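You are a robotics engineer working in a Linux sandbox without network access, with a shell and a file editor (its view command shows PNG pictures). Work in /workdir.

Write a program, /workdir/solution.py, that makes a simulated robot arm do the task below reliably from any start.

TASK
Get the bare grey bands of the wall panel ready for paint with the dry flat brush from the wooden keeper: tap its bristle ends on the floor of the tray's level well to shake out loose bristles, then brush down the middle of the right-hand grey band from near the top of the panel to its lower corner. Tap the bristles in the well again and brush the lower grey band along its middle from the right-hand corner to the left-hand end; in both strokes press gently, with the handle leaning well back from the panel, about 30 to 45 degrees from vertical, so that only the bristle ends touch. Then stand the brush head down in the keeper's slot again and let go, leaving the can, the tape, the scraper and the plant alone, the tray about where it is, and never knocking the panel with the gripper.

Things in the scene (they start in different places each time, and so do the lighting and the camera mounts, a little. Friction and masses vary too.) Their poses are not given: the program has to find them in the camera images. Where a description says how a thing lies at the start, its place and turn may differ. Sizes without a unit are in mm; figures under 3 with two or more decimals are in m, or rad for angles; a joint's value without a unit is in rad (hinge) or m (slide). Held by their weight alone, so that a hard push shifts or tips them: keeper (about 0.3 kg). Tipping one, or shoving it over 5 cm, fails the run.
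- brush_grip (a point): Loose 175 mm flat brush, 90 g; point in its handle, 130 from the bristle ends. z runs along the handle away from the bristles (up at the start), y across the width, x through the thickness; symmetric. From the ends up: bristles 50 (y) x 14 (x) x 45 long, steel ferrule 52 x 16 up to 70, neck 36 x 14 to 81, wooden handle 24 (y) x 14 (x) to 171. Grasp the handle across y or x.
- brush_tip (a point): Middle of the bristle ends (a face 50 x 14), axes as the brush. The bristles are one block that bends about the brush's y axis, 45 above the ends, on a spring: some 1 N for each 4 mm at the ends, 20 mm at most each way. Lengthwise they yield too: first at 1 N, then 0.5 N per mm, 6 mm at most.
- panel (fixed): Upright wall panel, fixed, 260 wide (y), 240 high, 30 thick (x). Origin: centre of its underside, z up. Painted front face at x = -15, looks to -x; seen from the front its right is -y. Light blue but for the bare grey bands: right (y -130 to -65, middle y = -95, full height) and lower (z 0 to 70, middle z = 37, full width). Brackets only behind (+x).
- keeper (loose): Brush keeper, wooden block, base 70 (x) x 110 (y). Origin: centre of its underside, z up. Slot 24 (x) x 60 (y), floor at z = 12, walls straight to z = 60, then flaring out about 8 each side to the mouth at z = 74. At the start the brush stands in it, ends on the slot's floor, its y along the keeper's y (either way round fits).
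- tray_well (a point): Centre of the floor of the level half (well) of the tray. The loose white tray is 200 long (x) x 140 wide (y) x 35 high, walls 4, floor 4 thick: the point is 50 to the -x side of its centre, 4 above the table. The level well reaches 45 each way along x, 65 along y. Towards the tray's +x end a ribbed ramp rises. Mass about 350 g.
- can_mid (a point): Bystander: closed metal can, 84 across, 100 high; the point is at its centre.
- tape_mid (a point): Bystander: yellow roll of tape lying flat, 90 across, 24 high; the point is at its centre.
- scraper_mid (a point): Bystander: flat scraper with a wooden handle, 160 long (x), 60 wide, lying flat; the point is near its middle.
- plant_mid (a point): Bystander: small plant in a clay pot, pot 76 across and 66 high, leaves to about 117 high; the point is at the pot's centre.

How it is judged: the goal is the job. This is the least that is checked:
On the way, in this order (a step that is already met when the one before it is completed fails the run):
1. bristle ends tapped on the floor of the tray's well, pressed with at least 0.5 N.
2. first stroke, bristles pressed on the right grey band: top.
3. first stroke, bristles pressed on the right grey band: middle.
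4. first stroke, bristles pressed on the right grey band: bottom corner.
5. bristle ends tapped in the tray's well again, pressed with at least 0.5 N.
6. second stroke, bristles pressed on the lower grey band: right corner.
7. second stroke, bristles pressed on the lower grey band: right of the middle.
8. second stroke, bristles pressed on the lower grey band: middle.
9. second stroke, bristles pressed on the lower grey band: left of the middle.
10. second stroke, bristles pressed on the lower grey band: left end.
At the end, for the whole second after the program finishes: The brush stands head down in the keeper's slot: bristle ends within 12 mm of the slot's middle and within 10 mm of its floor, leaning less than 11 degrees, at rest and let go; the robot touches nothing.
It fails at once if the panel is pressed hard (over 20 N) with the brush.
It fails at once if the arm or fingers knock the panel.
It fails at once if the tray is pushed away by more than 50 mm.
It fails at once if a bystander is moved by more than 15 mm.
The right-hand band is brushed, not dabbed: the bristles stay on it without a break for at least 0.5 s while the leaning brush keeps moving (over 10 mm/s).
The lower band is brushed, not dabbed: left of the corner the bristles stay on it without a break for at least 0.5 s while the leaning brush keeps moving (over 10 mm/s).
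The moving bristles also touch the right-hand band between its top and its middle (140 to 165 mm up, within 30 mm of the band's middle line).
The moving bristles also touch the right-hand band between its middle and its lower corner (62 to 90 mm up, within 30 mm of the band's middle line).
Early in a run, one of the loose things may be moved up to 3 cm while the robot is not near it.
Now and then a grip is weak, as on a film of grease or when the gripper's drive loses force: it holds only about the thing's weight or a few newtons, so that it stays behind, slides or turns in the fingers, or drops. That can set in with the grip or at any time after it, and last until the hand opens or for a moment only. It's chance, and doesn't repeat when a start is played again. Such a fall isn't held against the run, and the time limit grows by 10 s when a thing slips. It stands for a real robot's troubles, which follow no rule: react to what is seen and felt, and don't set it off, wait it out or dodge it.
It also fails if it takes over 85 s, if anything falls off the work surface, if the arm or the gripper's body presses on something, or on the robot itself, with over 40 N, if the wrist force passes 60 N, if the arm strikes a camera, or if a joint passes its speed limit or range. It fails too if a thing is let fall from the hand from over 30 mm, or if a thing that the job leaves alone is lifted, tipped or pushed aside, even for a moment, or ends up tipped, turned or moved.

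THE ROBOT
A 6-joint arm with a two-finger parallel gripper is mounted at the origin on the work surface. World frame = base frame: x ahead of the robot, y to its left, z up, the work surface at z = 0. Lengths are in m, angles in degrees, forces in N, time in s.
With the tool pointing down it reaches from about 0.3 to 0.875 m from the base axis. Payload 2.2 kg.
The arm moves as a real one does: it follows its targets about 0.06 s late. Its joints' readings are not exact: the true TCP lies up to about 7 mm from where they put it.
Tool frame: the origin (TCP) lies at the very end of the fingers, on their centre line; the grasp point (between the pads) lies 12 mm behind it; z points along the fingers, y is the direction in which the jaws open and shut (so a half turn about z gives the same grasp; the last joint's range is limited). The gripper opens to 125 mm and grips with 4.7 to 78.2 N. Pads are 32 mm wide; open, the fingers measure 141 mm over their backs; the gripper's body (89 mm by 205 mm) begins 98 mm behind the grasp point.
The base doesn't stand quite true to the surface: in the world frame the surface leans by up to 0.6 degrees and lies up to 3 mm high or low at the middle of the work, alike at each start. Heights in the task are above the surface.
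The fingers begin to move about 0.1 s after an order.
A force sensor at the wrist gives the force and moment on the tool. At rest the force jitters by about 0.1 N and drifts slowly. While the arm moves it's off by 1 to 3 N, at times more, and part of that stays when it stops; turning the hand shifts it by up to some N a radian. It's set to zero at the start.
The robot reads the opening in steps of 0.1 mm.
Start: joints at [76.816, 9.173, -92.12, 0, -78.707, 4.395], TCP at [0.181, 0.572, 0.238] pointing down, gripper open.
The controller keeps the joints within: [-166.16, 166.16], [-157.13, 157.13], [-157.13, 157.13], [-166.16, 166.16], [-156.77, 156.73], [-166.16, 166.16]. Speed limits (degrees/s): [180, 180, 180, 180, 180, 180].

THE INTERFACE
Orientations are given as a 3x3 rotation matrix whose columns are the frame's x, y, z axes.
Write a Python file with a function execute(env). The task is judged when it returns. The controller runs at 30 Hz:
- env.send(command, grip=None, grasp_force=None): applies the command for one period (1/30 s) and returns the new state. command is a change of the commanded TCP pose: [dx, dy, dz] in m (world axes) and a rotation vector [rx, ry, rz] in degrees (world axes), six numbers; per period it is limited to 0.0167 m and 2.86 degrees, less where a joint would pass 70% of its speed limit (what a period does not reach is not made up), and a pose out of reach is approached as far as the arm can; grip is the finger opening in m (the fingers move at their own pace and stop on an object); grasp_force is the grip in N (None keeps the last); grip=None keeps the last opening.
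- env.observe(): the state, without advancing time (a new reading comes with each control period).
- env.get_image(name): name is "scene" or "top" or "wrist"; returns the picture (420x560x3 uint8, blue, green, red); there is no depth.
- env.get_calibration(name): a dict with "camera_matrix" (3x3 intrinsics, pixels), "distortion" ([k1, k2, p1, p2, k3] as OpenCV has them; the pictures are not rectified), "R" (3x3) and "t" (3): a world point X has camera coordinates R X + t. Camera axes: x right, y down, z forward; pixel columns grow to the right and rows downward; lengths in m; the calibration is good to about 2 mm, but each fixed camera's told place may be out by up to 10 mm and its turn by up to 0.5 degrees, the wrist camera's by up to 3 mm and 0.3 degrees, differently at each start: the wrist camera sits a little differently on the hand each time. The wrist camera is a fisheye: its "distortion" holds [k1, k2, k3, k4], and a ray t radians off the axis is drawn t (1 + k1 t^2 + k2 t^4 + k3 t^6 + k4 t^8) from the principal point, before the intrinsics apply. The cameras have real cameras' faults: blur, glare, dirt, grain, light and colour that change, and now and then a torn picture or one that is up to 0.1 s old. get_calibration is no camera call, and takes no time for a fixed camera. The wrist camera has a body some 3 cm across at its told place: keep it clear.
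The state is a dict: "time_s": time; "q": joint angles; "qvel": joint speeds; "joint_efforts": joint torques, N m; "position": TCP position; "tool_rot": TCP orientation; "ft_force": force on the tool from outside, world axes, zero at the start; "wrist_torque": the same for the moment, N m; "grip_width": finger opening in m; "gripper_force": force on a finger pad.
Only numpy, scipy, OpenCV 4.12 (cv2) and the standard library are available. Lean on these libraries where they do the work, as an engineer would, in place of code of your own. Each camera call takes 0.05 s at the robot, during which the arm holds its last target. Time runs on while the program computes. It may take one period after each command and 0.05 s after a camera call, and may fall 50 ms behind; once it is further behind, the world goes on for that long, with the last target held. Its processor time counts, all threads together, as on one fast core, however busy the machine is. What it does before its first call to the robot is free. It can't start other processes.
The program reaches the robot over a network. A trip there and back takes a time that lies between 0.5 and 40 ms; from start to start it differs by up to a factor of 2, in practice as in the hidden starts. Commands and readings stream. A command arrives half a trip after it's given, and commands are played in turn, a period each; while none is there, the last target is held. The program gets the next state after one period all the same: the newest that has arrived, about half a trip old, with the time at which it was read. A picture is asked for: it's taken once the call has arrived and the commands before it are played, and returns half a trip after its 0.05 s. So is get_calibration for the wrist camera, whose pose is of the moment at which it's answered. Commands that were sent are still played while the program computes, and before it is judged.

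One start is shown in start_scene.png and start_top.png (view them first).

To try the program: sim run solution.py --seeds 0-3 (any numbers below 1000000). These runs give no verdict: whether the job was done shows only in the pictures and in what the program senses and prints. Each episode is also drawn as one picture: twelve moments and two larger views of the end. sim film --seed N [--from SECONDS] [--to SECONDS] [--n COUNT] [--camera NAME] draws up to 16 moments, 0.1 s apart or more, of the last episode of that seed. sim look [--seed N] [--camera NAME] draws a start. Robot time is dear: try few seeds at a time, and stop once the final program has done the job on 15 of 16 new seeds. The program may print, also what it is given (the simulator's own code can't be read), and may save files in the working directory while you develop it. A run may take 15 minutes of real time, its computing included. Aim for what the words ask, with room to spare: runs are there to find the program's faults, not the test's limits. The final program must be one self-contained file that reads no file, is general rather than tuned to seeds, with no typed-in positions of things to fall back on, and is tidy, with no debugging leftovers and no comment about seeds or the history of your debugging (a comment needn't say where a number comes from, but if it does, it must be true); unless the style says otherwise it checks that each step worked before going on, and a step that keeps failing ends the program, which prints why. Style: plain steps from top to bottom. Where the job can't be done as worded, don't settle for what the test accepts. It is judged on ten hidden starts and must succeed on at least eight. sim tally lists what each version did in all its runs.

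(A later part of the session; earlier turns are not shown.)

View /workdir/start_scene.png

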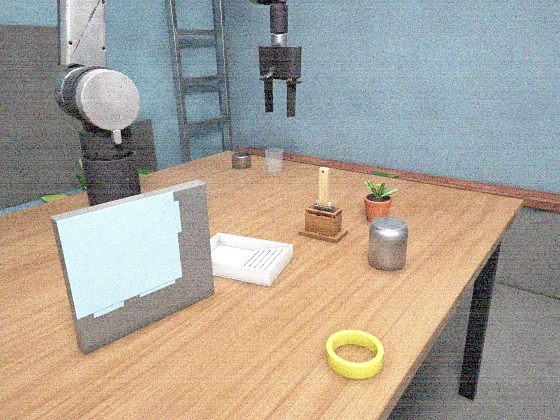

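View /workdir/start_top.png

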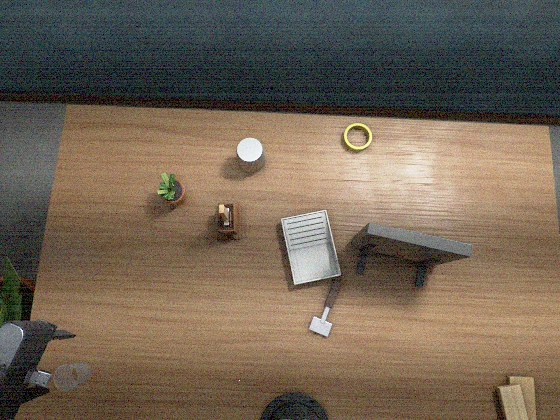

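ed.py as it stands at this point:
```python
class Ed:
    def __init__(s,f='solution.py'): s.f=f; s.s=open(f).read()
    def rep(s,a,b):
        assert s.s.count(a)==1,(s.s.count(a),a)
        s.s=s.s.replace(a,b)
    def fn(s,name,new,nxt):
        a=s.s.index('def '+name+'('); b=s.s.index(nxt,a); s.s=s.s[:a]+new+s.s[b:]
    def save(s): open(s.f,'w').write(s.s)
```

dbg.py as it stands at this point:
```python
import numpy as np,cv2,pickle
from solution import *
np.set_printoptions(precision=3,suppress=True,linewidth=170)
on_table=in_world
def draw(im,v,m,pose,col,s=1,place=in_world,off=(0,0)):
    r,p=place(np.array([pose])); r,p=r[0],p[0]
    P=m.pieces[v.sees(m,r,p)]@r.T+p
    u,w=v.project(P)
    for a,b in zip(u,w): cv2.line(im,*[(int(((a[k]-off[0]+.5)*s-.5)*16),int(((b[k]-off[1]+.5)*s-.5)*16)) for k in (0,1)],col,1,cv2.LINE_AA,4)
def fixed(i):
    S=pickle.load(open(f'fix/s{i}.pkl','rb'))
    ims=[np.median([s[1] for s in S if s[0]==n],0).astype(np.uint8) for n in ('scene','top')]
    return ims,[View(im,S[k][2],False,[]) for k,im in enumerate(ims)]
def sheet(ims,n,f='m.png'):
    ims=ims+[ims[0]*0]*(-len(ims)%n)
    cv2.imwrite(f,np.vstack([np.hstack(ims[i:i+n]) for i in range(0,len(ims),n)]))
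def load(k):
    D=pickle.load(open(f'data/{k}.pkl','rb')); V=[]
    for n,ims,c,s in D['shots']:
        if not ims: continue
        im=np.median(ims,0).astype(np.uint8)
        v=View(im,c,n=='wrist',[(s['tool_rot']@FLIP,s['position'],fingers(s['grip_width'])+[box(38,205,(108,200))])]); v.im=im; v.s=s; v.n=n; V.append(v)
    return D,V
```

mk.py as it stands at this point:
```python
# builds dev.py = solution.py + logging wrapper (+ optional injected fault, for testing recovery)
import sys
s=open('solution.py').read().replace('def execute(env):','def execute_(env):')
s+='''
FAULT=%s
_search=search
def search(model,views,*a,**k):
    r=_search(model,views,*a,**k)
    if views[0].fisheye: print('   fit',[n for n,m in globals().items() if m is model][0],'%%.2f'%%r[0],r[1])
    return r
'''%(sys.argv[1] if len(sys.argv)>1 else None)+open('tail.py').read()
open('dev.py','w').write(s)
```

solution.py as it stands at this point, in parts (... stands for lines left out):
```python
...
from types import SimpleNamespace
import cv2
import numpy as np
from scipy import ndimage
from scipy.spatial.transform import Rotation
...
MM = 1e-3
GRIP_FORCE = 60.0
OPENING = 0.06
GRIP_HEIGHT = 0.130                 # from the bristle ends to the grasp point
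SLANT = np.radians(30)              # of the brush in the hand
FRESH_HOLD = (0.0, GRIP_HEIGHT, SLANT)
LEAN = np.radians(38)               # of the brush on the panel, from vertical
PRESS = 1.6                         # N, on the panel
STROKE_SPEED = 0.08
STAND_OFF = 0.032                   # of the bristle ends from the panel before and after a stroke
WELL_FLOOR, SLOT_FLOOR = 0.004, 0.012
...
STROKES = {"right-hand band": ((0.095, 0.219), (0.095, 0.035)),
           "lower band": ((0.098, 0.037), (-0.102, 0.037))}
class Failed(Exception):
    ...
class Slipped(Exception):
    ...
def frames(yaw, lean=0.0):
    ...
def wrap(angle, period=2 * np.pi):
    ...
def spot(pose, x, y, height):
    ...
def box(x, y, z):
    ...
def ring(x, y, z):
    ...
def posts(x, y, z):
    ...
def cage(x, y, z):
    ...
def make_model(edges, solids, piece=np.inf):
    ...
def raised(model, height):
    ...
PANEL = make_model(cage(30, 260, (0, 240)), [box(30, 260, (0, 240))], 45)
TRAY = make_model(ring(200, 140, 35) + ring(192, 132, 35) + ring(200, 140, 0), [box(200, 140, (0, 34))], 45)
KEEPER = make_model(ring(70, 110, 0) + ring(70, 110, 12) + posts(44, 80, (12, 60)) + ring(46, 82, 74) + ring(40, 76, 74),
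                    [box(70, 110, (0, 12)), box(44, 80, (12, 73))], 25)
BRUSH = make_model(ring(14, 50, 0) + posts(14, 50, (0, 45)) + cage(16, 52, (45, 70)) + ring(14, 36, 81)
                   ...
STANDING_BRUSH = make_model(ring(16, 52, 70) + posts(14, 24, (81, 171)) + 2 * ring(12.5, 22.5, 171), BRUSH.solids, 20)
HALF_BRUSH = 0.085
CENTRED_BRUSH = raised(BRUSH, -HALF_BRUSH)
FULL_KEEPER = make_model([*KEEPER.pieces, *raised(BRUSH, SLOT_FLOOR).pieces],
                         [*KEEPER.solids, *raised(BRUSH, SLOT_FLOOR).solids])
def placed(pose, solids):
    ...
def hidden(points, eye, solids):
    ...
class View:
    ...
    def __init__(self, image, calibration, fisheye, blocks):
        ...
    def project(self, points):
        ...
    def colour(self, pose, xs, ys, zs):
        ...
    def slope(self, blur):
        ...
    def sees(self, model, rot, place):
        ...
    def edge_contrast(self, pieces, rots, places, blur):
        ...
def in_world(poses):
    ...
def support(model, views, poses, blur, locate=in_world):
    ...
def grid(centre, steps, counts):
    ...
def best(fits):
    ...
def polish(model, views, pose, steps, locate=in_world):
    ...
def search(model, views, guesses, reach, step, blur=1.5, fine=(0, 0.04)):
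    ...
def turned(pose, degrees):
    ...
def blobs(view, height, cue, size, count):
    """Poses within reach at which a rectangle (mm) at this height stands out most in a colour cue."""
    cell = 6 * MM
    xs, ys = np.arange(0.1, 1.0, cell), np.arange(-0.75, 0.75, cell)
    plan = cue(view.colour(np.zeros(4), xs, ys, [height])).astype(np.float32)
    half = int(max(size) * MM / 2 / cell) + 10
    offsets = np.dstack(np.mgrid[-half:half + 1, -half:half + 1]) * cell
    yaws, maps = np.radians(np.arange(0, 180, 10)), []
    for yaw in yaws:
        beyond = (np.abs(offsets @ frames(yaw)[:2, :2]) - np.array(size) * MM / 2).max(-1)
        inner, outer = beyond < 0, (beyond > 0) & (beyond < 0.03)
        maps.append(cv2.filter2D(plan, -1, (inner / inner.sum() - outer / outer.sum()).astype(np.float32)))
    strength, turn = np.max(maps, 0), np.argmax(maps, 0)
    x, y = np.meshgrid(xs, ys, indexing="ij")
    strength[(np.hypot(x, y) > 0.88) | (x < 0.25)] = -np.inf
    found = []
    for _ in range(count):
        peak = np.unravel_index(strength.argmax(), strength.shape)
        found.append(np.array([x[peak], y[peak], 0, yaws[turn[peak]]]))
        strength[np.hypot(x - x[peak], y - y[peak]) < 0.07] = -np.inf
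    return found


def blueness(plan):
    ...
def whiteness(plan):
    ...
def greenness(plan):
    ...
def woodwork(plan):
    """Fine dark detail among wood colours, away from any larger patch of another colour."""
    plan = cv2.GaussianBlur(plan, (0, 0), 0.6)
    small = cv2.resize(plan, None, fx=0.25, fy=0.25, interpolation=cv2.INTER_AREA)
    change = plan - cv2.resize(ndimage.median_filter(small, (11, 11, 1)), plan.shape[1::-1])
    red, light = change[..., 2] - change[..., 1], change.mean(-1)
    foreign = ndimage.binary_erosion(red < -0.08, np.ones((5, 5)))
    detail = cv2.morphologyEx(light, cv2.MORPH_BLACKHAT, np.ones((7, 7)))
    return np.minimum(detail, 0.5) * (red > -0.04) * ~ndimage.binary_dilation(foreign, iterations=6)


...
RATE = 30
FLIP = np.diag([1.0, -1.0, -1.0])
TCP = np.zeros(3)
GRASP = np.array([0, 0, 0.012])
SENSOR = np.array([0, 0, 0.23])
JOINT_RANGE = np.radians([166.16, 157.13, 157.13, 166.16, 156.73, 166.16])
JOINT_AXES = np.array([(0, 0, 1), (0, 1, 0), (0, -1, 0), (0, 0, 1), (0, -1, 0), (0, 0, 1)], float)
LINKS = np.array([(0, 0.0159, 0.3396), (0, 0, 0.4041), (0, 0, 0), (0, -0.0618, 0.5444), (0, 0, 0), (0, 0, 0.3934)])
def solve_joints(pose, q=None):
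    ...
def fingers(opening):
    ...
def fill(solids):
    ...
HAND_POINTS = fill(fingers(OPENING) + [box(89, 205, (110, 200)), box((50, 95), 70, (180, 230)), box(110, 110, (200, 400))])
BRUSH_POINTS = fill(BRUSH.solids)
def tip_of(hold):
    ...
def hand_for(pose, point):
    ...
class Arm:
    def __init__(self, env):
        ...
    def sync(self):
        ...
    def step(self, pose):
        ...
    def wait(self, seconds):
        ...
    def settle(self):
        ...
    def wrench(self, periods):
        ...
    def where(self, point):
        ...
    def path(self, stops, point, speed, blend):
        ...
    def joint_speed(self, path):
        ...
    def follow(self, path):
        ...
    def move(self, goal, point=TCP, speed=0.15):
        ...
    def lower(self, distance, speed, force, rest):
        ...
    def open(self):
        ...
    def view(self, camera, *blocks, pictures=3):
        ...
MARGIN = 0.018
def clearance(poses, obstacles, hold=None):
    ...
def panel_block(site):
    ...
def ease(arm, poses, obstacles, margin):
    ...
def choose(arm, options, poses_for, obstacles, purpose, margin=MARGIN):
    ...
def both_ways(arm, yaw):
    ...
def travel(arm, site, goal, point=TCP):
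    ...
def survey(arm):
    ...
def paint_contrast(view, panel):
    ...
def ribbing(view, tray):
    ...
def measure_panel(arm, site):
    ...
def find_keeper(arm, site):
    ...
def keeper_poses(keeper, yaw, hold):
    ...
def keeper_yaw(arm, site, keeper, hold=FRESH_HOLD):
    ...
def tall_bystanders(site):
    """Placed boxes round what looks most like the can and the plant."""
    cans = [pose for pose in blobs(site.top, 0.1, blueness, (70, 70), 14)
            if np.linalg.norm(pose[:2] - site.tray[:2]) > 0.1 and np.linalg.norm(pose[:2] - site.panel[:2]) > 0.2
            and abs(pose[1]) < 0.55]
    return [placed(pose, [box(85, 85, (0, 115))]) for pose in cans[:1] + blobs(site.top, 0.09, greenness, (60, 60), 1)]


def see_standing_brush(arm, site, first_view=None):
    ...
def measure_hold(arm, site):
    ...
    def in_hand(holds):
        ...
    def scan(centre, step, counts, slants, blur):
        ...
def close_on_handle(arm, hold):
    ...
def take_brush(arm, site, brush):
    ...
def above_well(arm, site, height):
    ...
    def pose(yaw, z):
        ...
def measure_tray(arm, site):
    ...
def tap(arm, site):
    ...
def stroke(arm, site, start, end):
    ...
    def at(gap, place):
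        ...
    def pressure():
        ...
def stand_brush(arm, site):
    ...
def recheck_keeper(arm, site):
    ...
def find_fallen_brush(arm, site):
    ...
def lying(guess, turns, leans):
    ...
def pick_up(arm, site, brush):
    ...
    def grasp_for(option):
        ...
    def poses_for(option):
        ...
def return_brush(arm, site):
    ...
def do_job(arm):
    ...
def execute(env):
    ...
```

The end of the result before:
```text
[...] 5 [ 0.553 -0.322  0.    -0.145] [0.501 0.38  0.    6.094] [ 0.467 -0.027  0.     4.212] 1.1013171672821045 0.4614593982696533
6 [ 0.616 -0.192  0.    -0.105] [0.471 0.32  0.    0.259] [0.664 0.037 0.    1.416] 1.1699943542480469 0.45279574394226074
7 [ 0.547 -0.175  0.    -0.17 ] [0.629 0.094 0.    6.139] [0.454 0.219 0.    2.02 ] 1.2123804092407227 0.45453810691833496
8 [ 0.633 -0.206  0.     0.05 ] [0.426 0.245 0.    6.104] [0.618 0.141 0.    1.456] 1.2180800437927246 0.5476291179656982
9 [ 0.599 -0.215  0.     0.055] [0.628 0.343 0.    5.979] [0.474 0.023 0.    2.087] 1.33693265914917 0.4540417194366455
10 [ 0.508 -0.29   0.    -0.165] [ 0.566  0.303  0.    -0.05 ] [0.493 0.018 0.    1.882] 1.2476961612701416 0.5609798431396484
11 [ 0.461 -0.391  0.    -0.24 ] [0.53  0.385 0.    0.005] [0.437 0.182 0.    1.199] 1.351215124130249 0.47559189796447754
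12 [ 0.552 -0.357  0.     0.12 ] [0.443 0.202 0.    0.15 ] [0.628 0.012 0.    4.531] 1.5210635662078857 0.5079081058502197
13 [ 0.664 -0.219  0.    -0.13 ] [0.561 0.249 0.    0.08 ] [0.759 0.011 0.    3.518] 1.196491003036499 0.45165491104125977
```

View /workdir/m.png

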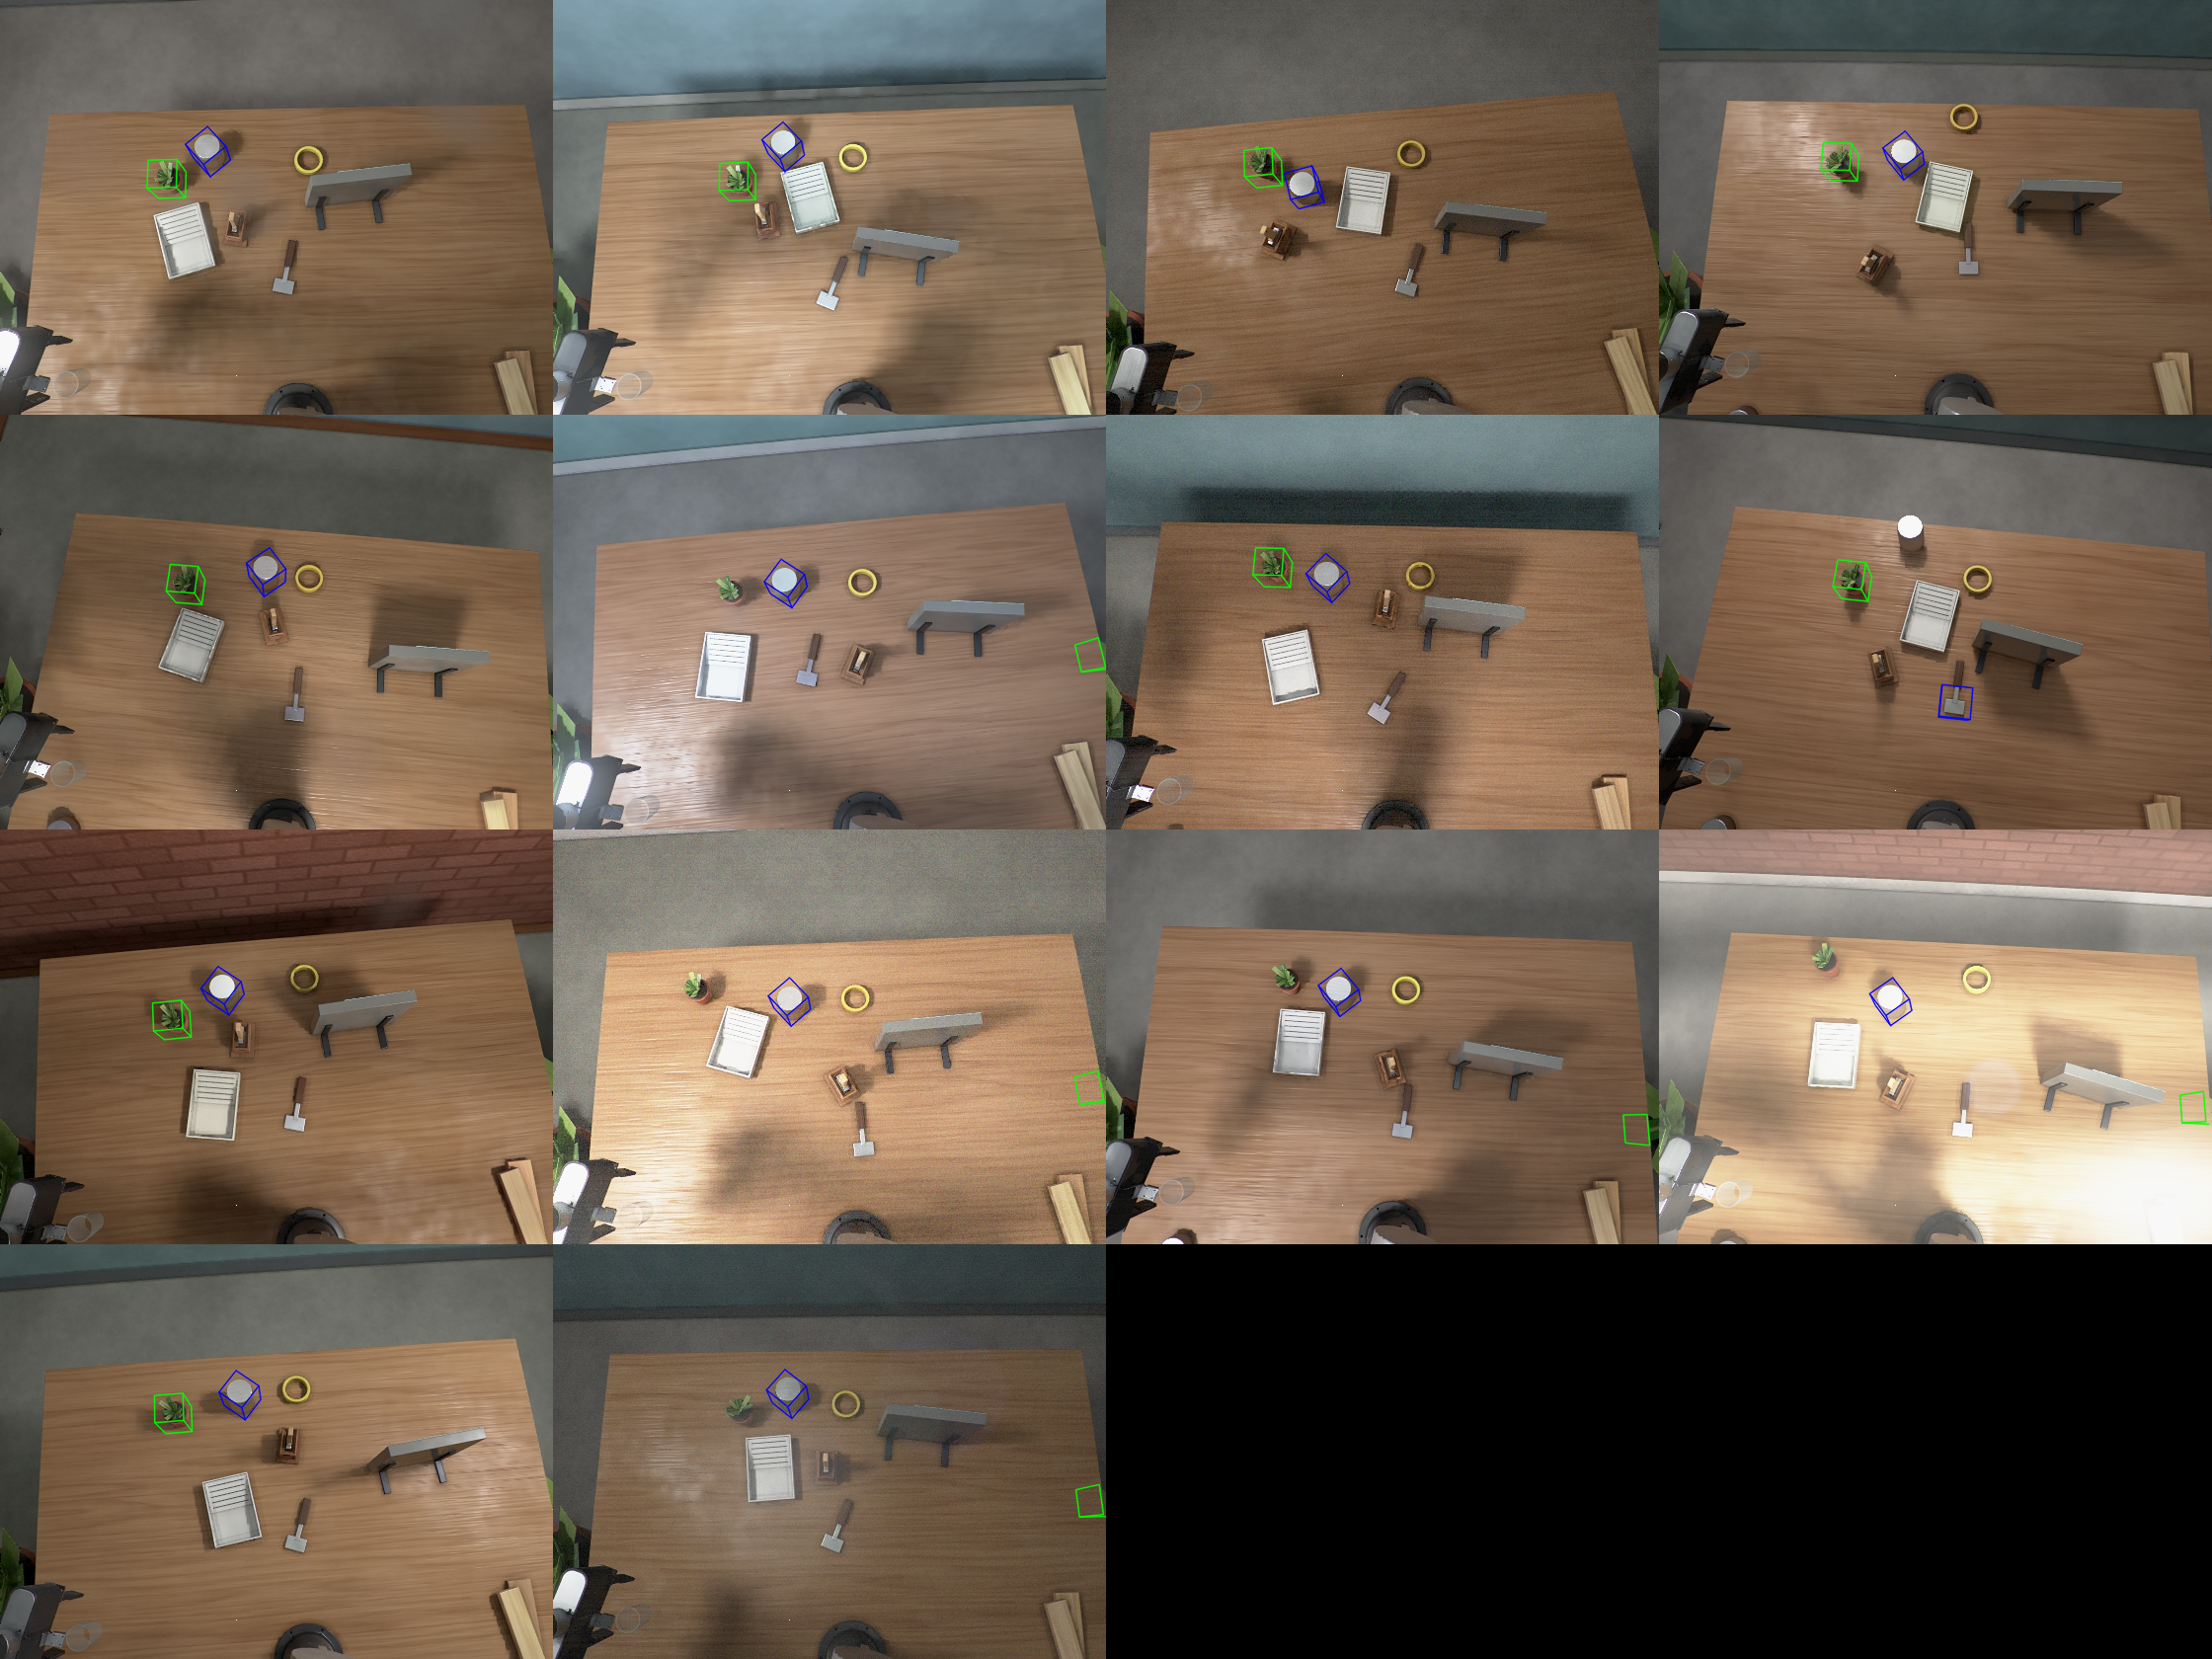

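```bash
cd /workdir; python3 - <<'E'
from ed import Ed
e=Ed()
e.rep('(np.hypot(x, y) > 0.88) | (x < 0.25)]','(np.hypot(x, y) > 0.88) | (x < 0.22) | (np.abs(y) > 0.62)]')
e.rep('''np.linalg.norm(pose[:2] - site.panel[:2]) > 0.2
            and abs(pose[1]) < 0.55]''','''np.linalg.norm(pose[:2] - site.panel[:2]) > 0.2]''')
e.rep('''    foreign = ndimage.binary_erosion(red < -0.08, np.ones((5, 5)))
''','''    yellow = (change[..., 1] - change[..., 0] > 0.2) & (red < 0)
    foreign = ndimage.binary_erosion(red < -0.08, np.ones((5, 5))) | (cv2.blur(yellow * 1.0, (15, 15)) > 0.2)
''')
e.save()
E
cat > t7.py <<'E'
from dbg import *
GT=[(.556,.168),(.579,.267),(.546,.367),(.41,.254),(.601,.079),(.481,-.049),(.664,.037),(.441,.229),(.632,.17),(.47,.01),(.493,.018),(.46,.19),(.627,.013),(.58,.09)]
for i in range(14):
    ims,(sc,top)=fixed(i); c=[]
    for g in blobs(top,.04,woodwork,(70,100),7):
        s,p=search(FULL_KEEPER,[top],turned(g,range(0,180,15)),.02,.005,1.0); c.append(('*' if np.hypot(*(p[:2]-GT[i]))<.04 else ' ',s))
    print(i,' | '.join('%s%.2f'%x for x in c), blobs(top,.09,greenness,(60,60),1))
E
python3 t7.py; python3 mk.py; sim run dev.py --seeds 20-27 | cut -c1-200
```

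```text
0  0.28 | *0.40 |  0.24 |  0.16 |  0.18 |  0.15 |  0.18 [array([0.706, 0.378, 0.   , 0.   ])]
1  0.29 | *0.44 |  0.21 | *0.24 |  0.26 |  0.19 |  0.14 [array([0.694, 0.348, 0.   , 0.   ])]
2 *0.52 |  0.30 |  0.35 |  0.30 |  0.28 |  0.24 |  0.34 [array([0.778, 0.408, 0.   , 1.571])]
3 *0.52 |  0.35 |  0.26 |  0.31 |  0.26 | *0.28 |  0.23 [array([0.724, 0.372, 0.   , 0.   ])]
4 *0.48 |  0.23 |  0.26 |  0.27 | *0.37 |  0.23 |  0.34 [array([0.7  , 0.36 , 0.   , 1.571])]
5  0.25 | *0.44 |  0.28 |  0.23 |  0.10 | *0.21 |  0.24 [array([0.724, 0.342, 0.   , 0.   ])]
6 *0.45 |  0.27 |  0.28 |  0.33 |  0.25 |  0.29 |  0.27 [array([0.772, 0.39 , 0.   , 0.   ])]
7  0.25 | *0.47 |  0.26 |  0.35 |  0.25 |  0.26 |  0.26 [array([0.706, 0.342, 0.   , 1.571])]
8  0.26 | *0.47 |  0.29 |  0.25 |  0.29 |  0.19 |  0.20 [array([0.688, 0.348, 0.   , 0.   ])]
9  0.27 | *0.44 |  0.28 |  0.24 |  0.22 |  0.32 |  0.25 [array([ 0.64 , -0.378,  0.   ,  0.   ])]
10 *0.52 |  0.29 |  0.26 |  0.29 |  0.24 |  0.19 |  0.17 [array([0.754, 0.348, 0.   , 0.   ])]
11 *0.42 |  0.24 |  0.26 |  0.24 |  0.19 |  0.21 |  0.27 [array([0.43 , 0.186, 0.   , 1.571])]
12 *0.56 |  0.29 |  0.30 |  0.31 |  0.25 |  0.40 |  0.25 [array([0.748, 0.36 , 0.   , 0.   ])]
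13  0.28 |  0.25 | *0.26 |  0.18 |  0.18 |  0.24 |  0.23 [array([0.742, 0.342, 0.   , 0.   ])]
seed 20: ran (46.54 s, 2.57 s of it while the program computed)
  peaks (forces smoothed over 0.04 s; joint_speed as a share of its limit): {'wrist_N': 4.27, 'joint_speed': 0.64}
  printed:
       fit PANEL 0.61 [ 0.4068 -0.3337 -0.008  -0.0335]
       fit FULL_KEEPER 0.55 [0.4523 0.1039 0.     2.1511]
       fit FULL_KEEPER 0.55 [0.4524 0.1037 0.     2.1515]
       fit FULL_KEEPER 0.34 [0.3469 0.1008 0.     4.5353]
       fit FULL_KEEPER 0.56 [ 0.4519  0.1041  0.     -0.9955]
       fit STANDING_BRUSH 0.62 [ 0.4508  0.1055  0.012  -0.9992  0.015 ]
       fit TRAY 0.62 [0.4838 0.2658 0.     6.1333]
    tap 14.9917 True 2.5393797248377994 0.0009333333333333971
    stroke 21.4917 -0.0016488698629351624 -0.0018690874270515887 [0.7 1.3 1.5 1.6 1.8 1.7 1.7 1.7 1.6 1.6 1.6 1.6 1.6 1.6 1.8] None
    tap 26.125 True 2.409847667751859 0.0009333333333333971
    stroke 33.0917 -0.002315536529601829 -0.0037552656549805774 [0.8 1.4 1.6 1.7 1.7 1.6 1.5 1.5 1.4 1.5 1.5 1.5 1.5 1.5 1.5 1.6] None
    hold 0.569975539633452 [0.005  0.123  0.5061] 0.5756144839113402 [0.0043 0.1228 0.5   ] [0.     0.13   0.5236]
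       fit KEEPER 0.56 [ 0.4524  0.1061  0.     -1.0328]
    recheck 0.5609378339011789 0.5608608223433807 [ 0.4524  0.1061  0.     -1.0328] [ 0.4521  0.1041  0.     -0.9955]
    stand 41.4083 0.006833333333333497 [-0.0321 -0.1787  2.0957 -0.2928 -0.0575 -0.017 ]
       fit FULL_KEEPER 0.52 [ 0.4544  0.1051  0.     -1.0007]
       fit STANDING_BRUSH 0.58 [ 0.4535  0.1053  0.012  -1.0007  0.0124]
    Done: the brush stands 3 mm from the slot's middle and leans 1 degrees.
    log 0.0328
seed 21: ran (48.95 s, 3.04 s of it while the program computed)
  peaks (forces smoothed over 0.04 s; joint_speed as a share of its limit): {'wrist_N': 4.31, 'joint_speed': 0.63}
  printed:
       fit PANEL 0.63 [ 0.573  -0.291  -0.008  -0.2115]
       fit FULL_KEEPER 0.54 [0.5797 0.0401 0.     7.4909]
       fit FULL_KEEPER 0.54 [ 0.6166 -0.1924  0.      3.1998]
       fit FULL_KEEPER 0.27 [ 0.7701 -0.0206  0.      5.5075]
       fit FULL_KEEPER 0.48 [ 0.4299 -0.0241  0.      1.9597]
       fit FULL_KEEPER 0.27 [0.6539 0.2049 0.     3.3264]
       fit FULL_KEEPER 0.26 [ 0.7702 -0.0237  0.      5.3103]
       fit FULL_KEEPER 0.56 [0.5791 0.0403 0.     1.1778]
       fit STANDING_BRUSH 0.65 [ 0.5803  0.0418  0.012   1.1553 -0.0162]
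       fit TRAY 0.63 [0.4704 0.3896 0.     0.1273]
    tap 16.725 True 2.945697284711827 0.0009333333333333971
    stroke 23.525 -0.00031553652960182913 -0.00025479253717430796 [0.8 1.5 1.6 1.6 1.9 1.6 1.6 1.6 1.6 1.6 1.5 1.6 1.6 1.6 1.8] None
    tap 28.4583 True 2.4659794540613826 0.0009333333333333971
    stroke 35.725 -0.0009822031962684959 -0.001649013256094769 [0.8 1.5 1.6 1.7 1.8 1.7 1.6 1.5 1.5 1.6 1.6 1.6 1.5 1.6 1.5 1.6] None
    hold 0.48668353359447203 [-0.002   0.121   0.4887] 0.48738347152372796 [-0.0015  0.1208  0.4963] [0.     0.13   0.5236]
       fit KEEPER 0.64 [0.5779 0.0393 0.     1.18  ]
    recheck 0.642343079855519 0.6424468812885032 [0.5779 0.0393 0.     1.18  ] [0.5769 0.0413 0.     1.1728]
    stand 43.7917 0.0076666666666668215 [-0.6165  0.2335  1.8067  0.1641  0.0078  0.0427]
       fit FULL_KEEPER 0.55 [0.5765 0.0409 0.     1.1728]
       fit STANDING_BRUSH 0.65 [ 0.5771  0.0416  0.012   1.2103 -0.0112]
    Done: the brush stands 1 mm from the slot's middle and leans 1 degrees.
    log 0.1503
seed 22: ran (45.93 s, 2.73 s of it while the program computed)
  peaks (forces smoothed over 0.04 s; joint_speed as a share of its limit): {'wrist_N': 4.44, 'joint_speed': 0.64}
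  printed:
       fit PANEL 0.66 [ 0.629  -0.2362 -0.0085  0.0184]
       fit FULL_KEEPER 0.57 [0.5469 0.1278 0.     1.9543]
       fit FULL_KEEPER 0.38 [0.5698 0.3264 0.     5.9961]
       fit FULL_KEEPER 0.22 [0.7525 0.1794 0.     3.4956]
       fit FULL_KEEPER 0.28 [0.4426 0.0263 0.     4.7679]
       fit FULL_KEEPER 0.52 [ 0.5456  0.1289  0.     -1.1273]
       fit STANDING_BRUSH 0.61 [ 0.5456  0.1291  0.012  -1.191   0.    ]
       fit TRAY 0.65 [0.6258 0.3099 0.     5.9891]
    tap 15.0833 True 2.617800337709212 0.0009333333333333971
    stroke 21.4167 -0.00031553652960182913 7.395930441780917e-05 [0.8 1.5 1.5 1.7 1.9 1.8 1.6 1.6 1.6 1.6 1.6 1.6 1.6 1.6 1.9] None
    tap 25.9167 True 2.7645853097372726 0.0009333333333333971
    stroke 32.7167 -0.00031553652960182913 -0.0019217995991101424 [0.7 1.4 1.6 1.6 1.7 1.6 1.5 1.5 1.5 1.5 1.5 1.5 1.5 1.5 1.5 1.6] None
    hold 0.5815784877009815 [0.003  0.124  0.5411] 0.6160364706554131 [0.0013 0.1242 0.5136] [0.     0.13   0.5236]
       fit KEEPER 0.51 [ 0.5433  0.1269  0.     -1.2096]
    recheck 0.5096818242566362 0.5101318970219548 [ 0.5433  0.1269  0.     -1.2096] [ 0.5438  0.1261  0.     -1.1823]
    stand 40.8417 0.0076666666666668215 [-0.4655 -0.1047  2.0953 -0.1795  0.0207 -0.0412]
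       fit FULL_KEEPER 0.52 [ 0.5438  0.1261  0.     -1.1625]
       fit STANDING_BRUSH 0.59 [ 0.5448  0.1261  0.012  -1.1812 -0.0045]
    Done: the brush stands 2 mm from the slot's middle and leans 0 degrees.
    log 0.0362
seed 23: ran (46.63 s, 2.3 s of it while the program computed)
  peaks (forces smoothed over 0.04 s; joint_speed as a share of its limit): {'wrist_N': 4.48, 'joint_speed': 0.64}
  printed:
       fit PANEL 0.46 [ 0.5833 -0.3352 -0.006  -0.0435]
       fit FULL_KEEPER 0.43 [0.4959 0.1316 0.     1.1867]
       fit FULL_KEEPER 0.22 [0.3618 0.0316 0.     2.2504]
       fit FULL_KEEPER 0.43 [0.4961 0.1316 0.     1.1817]
       fit STANDING_BRUSH 0.53 [ 0.4963  0.1324  0.012   1.208  -0.015 ]
       fit TRAY 0.47 [0.6031 0.2869 0.     0.1649]
    tap 15.575 True 2.522127128614998 0.0009333333333333971
    stroke 22.075 -0.0009822031962684959 -0.001059869851167612 [0.6 1.4 1.6 1.6 1.9 1.7 1.6 1.6 1.7 1.6 1.6 1.6 1.5 1.6 1.8] None
    tap 26.7083 True 2.384066014842788 0.0009333333333333971
    stroke 33.675 -0.0016488698629351624 -0.002720890034486401 [0.8 1.5 1.6 1.7 1.7 1.6 1.6 1.5 1.5 1.5 1.5 1.5 1.5 1.5 1.5 1.7] None
    hold 0.5291993675943463 [0.001  0.125  0.5236] 0.5317231367580149 [0.0003 0.1247 0.5111] [0.     0.13   0.5236]
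       fit KEEPER 0.42 [0.4946 0.1324 0.     1.1995]
    recheck 0.4188979998531853 0.4187885915515001 [0.4946 0.1324 0.     1.1995] [0.4961 0.1316 0.     1.1817]
    stand 41.3083 0.0076666666666668215 [-0.573  -0.5019  2.1454  0.1905  0.0278  0.0498]
       fit FULL_KEEPER 0.44 [0.4963 0.1316 0.     1.1865]
       fit STANDING_BRUSH 0.52 [ 0.4963  0.1311  0.012   1.179  -0.0056]
    Done: the brush stands 1 mm from the slot's middle and leans 0 degrees.
    log 0.0423
seed 24: ran (46.04 s, 2.11 s of it while the program computed)
  peaks (forces smoothed over 0.04 s; joint_speed as a share of its limit): {'wrist_N': 4.4, 'joint_speed': 0.54}
  printed:
       fit PANEL 0.51 [ 0.525  -0.3432 -0.01   -0.0395]
       fit FULL_KEEPER 0.43 [0.4483 0.3815 0.     4.2915]
       fit FULL_KEEPER 0.44 [0.4483 0.3818 0.     4.2928]
       fit FULL_KEEPER 0.43 [0.4485 0.3816 0.     7.4296]
       fit FULL_KEEPER 0.45 [0.4483 0.3818 0.     1.151 ]
       fit STANDING_BRUSH 0.58 [ 0.4487  0.3828  0.012   1.166  -0.0075]
       fit TRAY 0.51 [ 0.4878  0.0044  0.     -0.0577]
    tap 15.6667 True 2.6309475593101626 -0.0005333333333332746
    stroke 22.1333 -0.00831553652960183 -0.008887293681789454 [0.6 1.2 1.4 1.6 1.7 1.7 1.7 1.7 1.6 1.6 1.6 1.6 1.6 1.6 1.8] None
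    tap 26.5667 True 2.6345987606345176 -0.0005333333333332746
    stroke 33.5667 -0.008982203196268496 -0.010728036732833401 [0.8 1.4 1.6 1.6 1.6 1.6 1.5 1.5 1.5 1.5 1.5 1.5 1.5 1.5 1.5 1.6] None
    hold 0.434618542629483 [0.006  0.123  0.4887] 0.5136348420866349 [0.0043 0.1235 0.4277] [0.     0.13   0.5236]
       fit KEEPER 0.51 [0.4443 0.3813 0.     1.1557]
    recheck 0.5085821480330431 0.508643841691893 [0.4443 0.3813 0.     1.1557] [0.4481 0.3815 0.     1.1485]
    stand 41.0583 0.01433333333333342 [-0.4883  0.063   2.0242  0.1314  0.083   0.0359]
       fit FULL_KEEPER 0.44 [0.4428 0.3779 0.     1.1187]
       fit STANDING_BRUSH 0.59 [ 0.4422  0.3777  0.012   1.1524 -0.0012]
    Done: the brush stands 2 mm from the slot's middle and leans 0 degrees.
    log 0.0766
seed 25: ran (64.93 s, 2.82 s of it while the program computed)
  peaks (forces smoothed over 0.04 s; joint_speed as a share of its limit): {'wrist_N': 4.4, 'joint_speed': 0.63}
  printed:
       fit PANEL 0.61 [ 0.4678 -0.1855 -0.007  -0.0244]
       fit FULL_KEEPER 0.46 [0.5088 0.1526 0.     1.7908]
       fit FULL_KEEPER 0.23 [0.4123 0.0709 0.     4.8525]
       fit FULL_KEEPER 0.20 [0.6512 0.2861 0.     2.5104]
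       fit FULL_KEEPER 0.44 [ 0.5094  0.1514  0.     -1.3908]
       fit STANDING_BRUSH 0.53 [ 0.5094  0.1513  0.012  -1.3758  0.0045]
       fit TRAY 0.59 [0.5809 0.3527 0.     0.2592]
    tap 15.25 True 1.8737505856388248 -0.0005333333333332746
    stroke 19.3833 -0.016315536529601823 -0.016315536529601823 [] the bristles did not meet the panel where they should
    Starting the right-hand band again: the bristles did not meet the panel where they should.
    hold 0.3497514920288948 [0.006  0.124  0.4887] 0.5215441408741973 [0.01   0.1235 0.3752] [0.     0.13   0.5236]
       fit KEEPER 0.51 [ 0.5074  0.1532  0.     -1.3681]
    recheck 0.5061576225825577 0.5058381677608562 [ 0.5074  0.1532  0.     -1.3681] [ 0.5064  0.1534  0.     -1.3708]
    stand 26.6167 0.01350000000000011 [ 0.0956 -0.1911  1.9491 -0.2392 -0.0253  0.0043]
       fit FULL_KEEPER 0.46 [ 0.5071  0.163   0.     -1.3758]
       fit STANDING_BRUSH 0.55 [ 0.5071  0.1651  0.012  -1.3645  0.0162]
       fit TRAY 0.61 [0.5809 0.3527 0.     0.2642]
    tap 36.85 True 2.706356732193729 0.009733333333333427
    stroke 42.8833 0.0030177968037315038 0.0032329913901649942 [0.7 1.4 1.6 1.6 1.9 1.8 1.7 1.6 1.6 1.6 1.6 1.6 1.6 1.6 1.9] None
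    tap 46.8833 True 2.4988142932377646 0.009000000000000091
    stroke 53.3833 0.0030177968037315038 0.0010311587175649678 [0.7 1.4 1.5 1.8 1.6 1.6 1.5 1.5 1.5 1.4 1.5 1.4 1.4 1.5 1.5 1.5] None
    hold 0.5031652104168214 [0.005  0.132  0.4887] 0.5143135395164846 [0.0047 0.132  0.4875] [0.     0.13   0.5236]
    stand 59.7667 0.01600000000000007 [-0.0263 -0.5249  2.0043 -0.4787 -0.071   0.0193]
       fit FULL_KEEPER 0.43 [ 0.5101  0.1626  0.     -1.4035]
       fit STANDING_BRUSH 0.53 [ 0.5104  0.1631  0.012  -1.3585  0.0037]
    Done: the brush stands 4 mm from the slot's middle and leans 0 degrees.
    log 0.0481
seed 26: ran (8.43 s, 1.99 s of it while the program computed)
  peaks (forces smoothed over 0.04 s; joint_speed as a share of its limit): {'wrist_N': 2.93, 'joint_speed': 0.6}
  printed:
       fit PANEL 0.43 [ 0.5195 -0.2655 -0.009   0.0906]
       fit FULL_KEEPER 0.32 [ 0.4926 -0.0684  0.      4.7847]
       fit FULL_KEEPER 0.32 [ 0.4924 -0.0684  0.      1.64  ]
       fit FULL_KEEPER 0.34 [0.3628 0.0927 0.     6.1961]
       fit FULL_KEEPER 0.32 [ 0.4924 -0.0682  0.      1.6375]
    Stopped: there is no clear pose within reach to work at the keeper.
    log 0.0581
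seed 27: ran (45.52 s, 2.01 s of it while the program computed)
  peaks (forces smoothed over 0.04 s; joint_speed as a share of its limit): {'wrist_N': 4.32, 'joint_speed': 0.61}
  printed:
       fit PANEL 0.54 [ 0.471  -0.3702 -0.009  -0.1132]
       fit FULL_KEEPER 0.41 [0.5114 0.2594 0.     1.2762]
       fit FULL_KEEPER 0.00 [ 0.4211 -0.0088  0.      2.9322]
       fit FULL_KEEPER 0.41 [0.5114 0.2594 0.     4.4162]
       fit FULL_KEEPER 0.35 [0.5259 0.0379 0.     5.827 ]
       fit FULL_KEEPER 0.13 [0.7813 0.2159 0.     3.1141]
       fit FULL_KEEPER 0.42 [0.5116 0.259  0.     1.2547]
       fit STANDING_BRUSH 0.58 [ 0.5118  0.259   0.012   1.2547 -0.0037]
       fit TRAY 0.51 [0.5984 0.031  0.     6.0763]
    tap 15.7833 True 2.8411286629476944 -0.0019999999999999463
    stroke 21.8833 -0.0029822031962684955 -0.0029467663684011754 [0.8 1.4 1.6 1.6 1.8 1.7 1.7 1.6 1.6 1.6 1.6 1.6 1.6 1.6 1.9] None
    tap 26.2167 True 2.584744748850783 -0.002733333333333282
    stroke 32.7833 -0.0029822031962684955 -0.004572554426646712 [0.6 1.4 1.6 1.7 1.7 1.6 1.6 1.5 1.5 1.4 1.5 1.5 1.5 1.5 1.5 1.6] None
    hold 0.5706098667850212 [-0.003   0.122   0.4887] 0.5723545497845243 [-0.0035  0.1218  0.4813] [0.     0.13   0.5236]
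       fit KEEPER 0.43 [0.5108 0.2593 0.     1.3094]
    recheck 0.43200486527980975 0.4246008627221328 [0.5108 0.2593 0.     1.3094] [0.5093 0.26   0.     1.2522]
    stand 40.425 0.0076666666666668215 [-0.5727 -0.0048  1.8696  0.1991  0.0246  0.045 ]
       fit FULL_KEEPER 0.42 [0.5116 0.26   0.     1.2722]
       fit STANDING_BRUSH 0.57 [ 0.5121  0.2614  0.012   1.2684 -0.0075]
    Done: the brush stands 2 mm from the slot's middle and leans 0 degrees.
    log 0.0653
seed 20 drawn, picture: /workdir/pics/film_36_20.png
seed 21 drawn, picture: /workdir/pics/film_36_21.png
seed 22 drawn, picture: /workdir/pics/film_36_22.png
seed 23 drawn, picture: /workdir/pics/film_36_23.png
seed 24 drawn, picture: /workdir/pics/film_36_24.png
seed 25 drawn, picture: /workdir/pics/film_36_25.png
seed 26 drawn, picture: /workdir/pics/film_36_26.png
seed 27 drawn, picture: /workdir/pics/film_36_27.png
8 run
```

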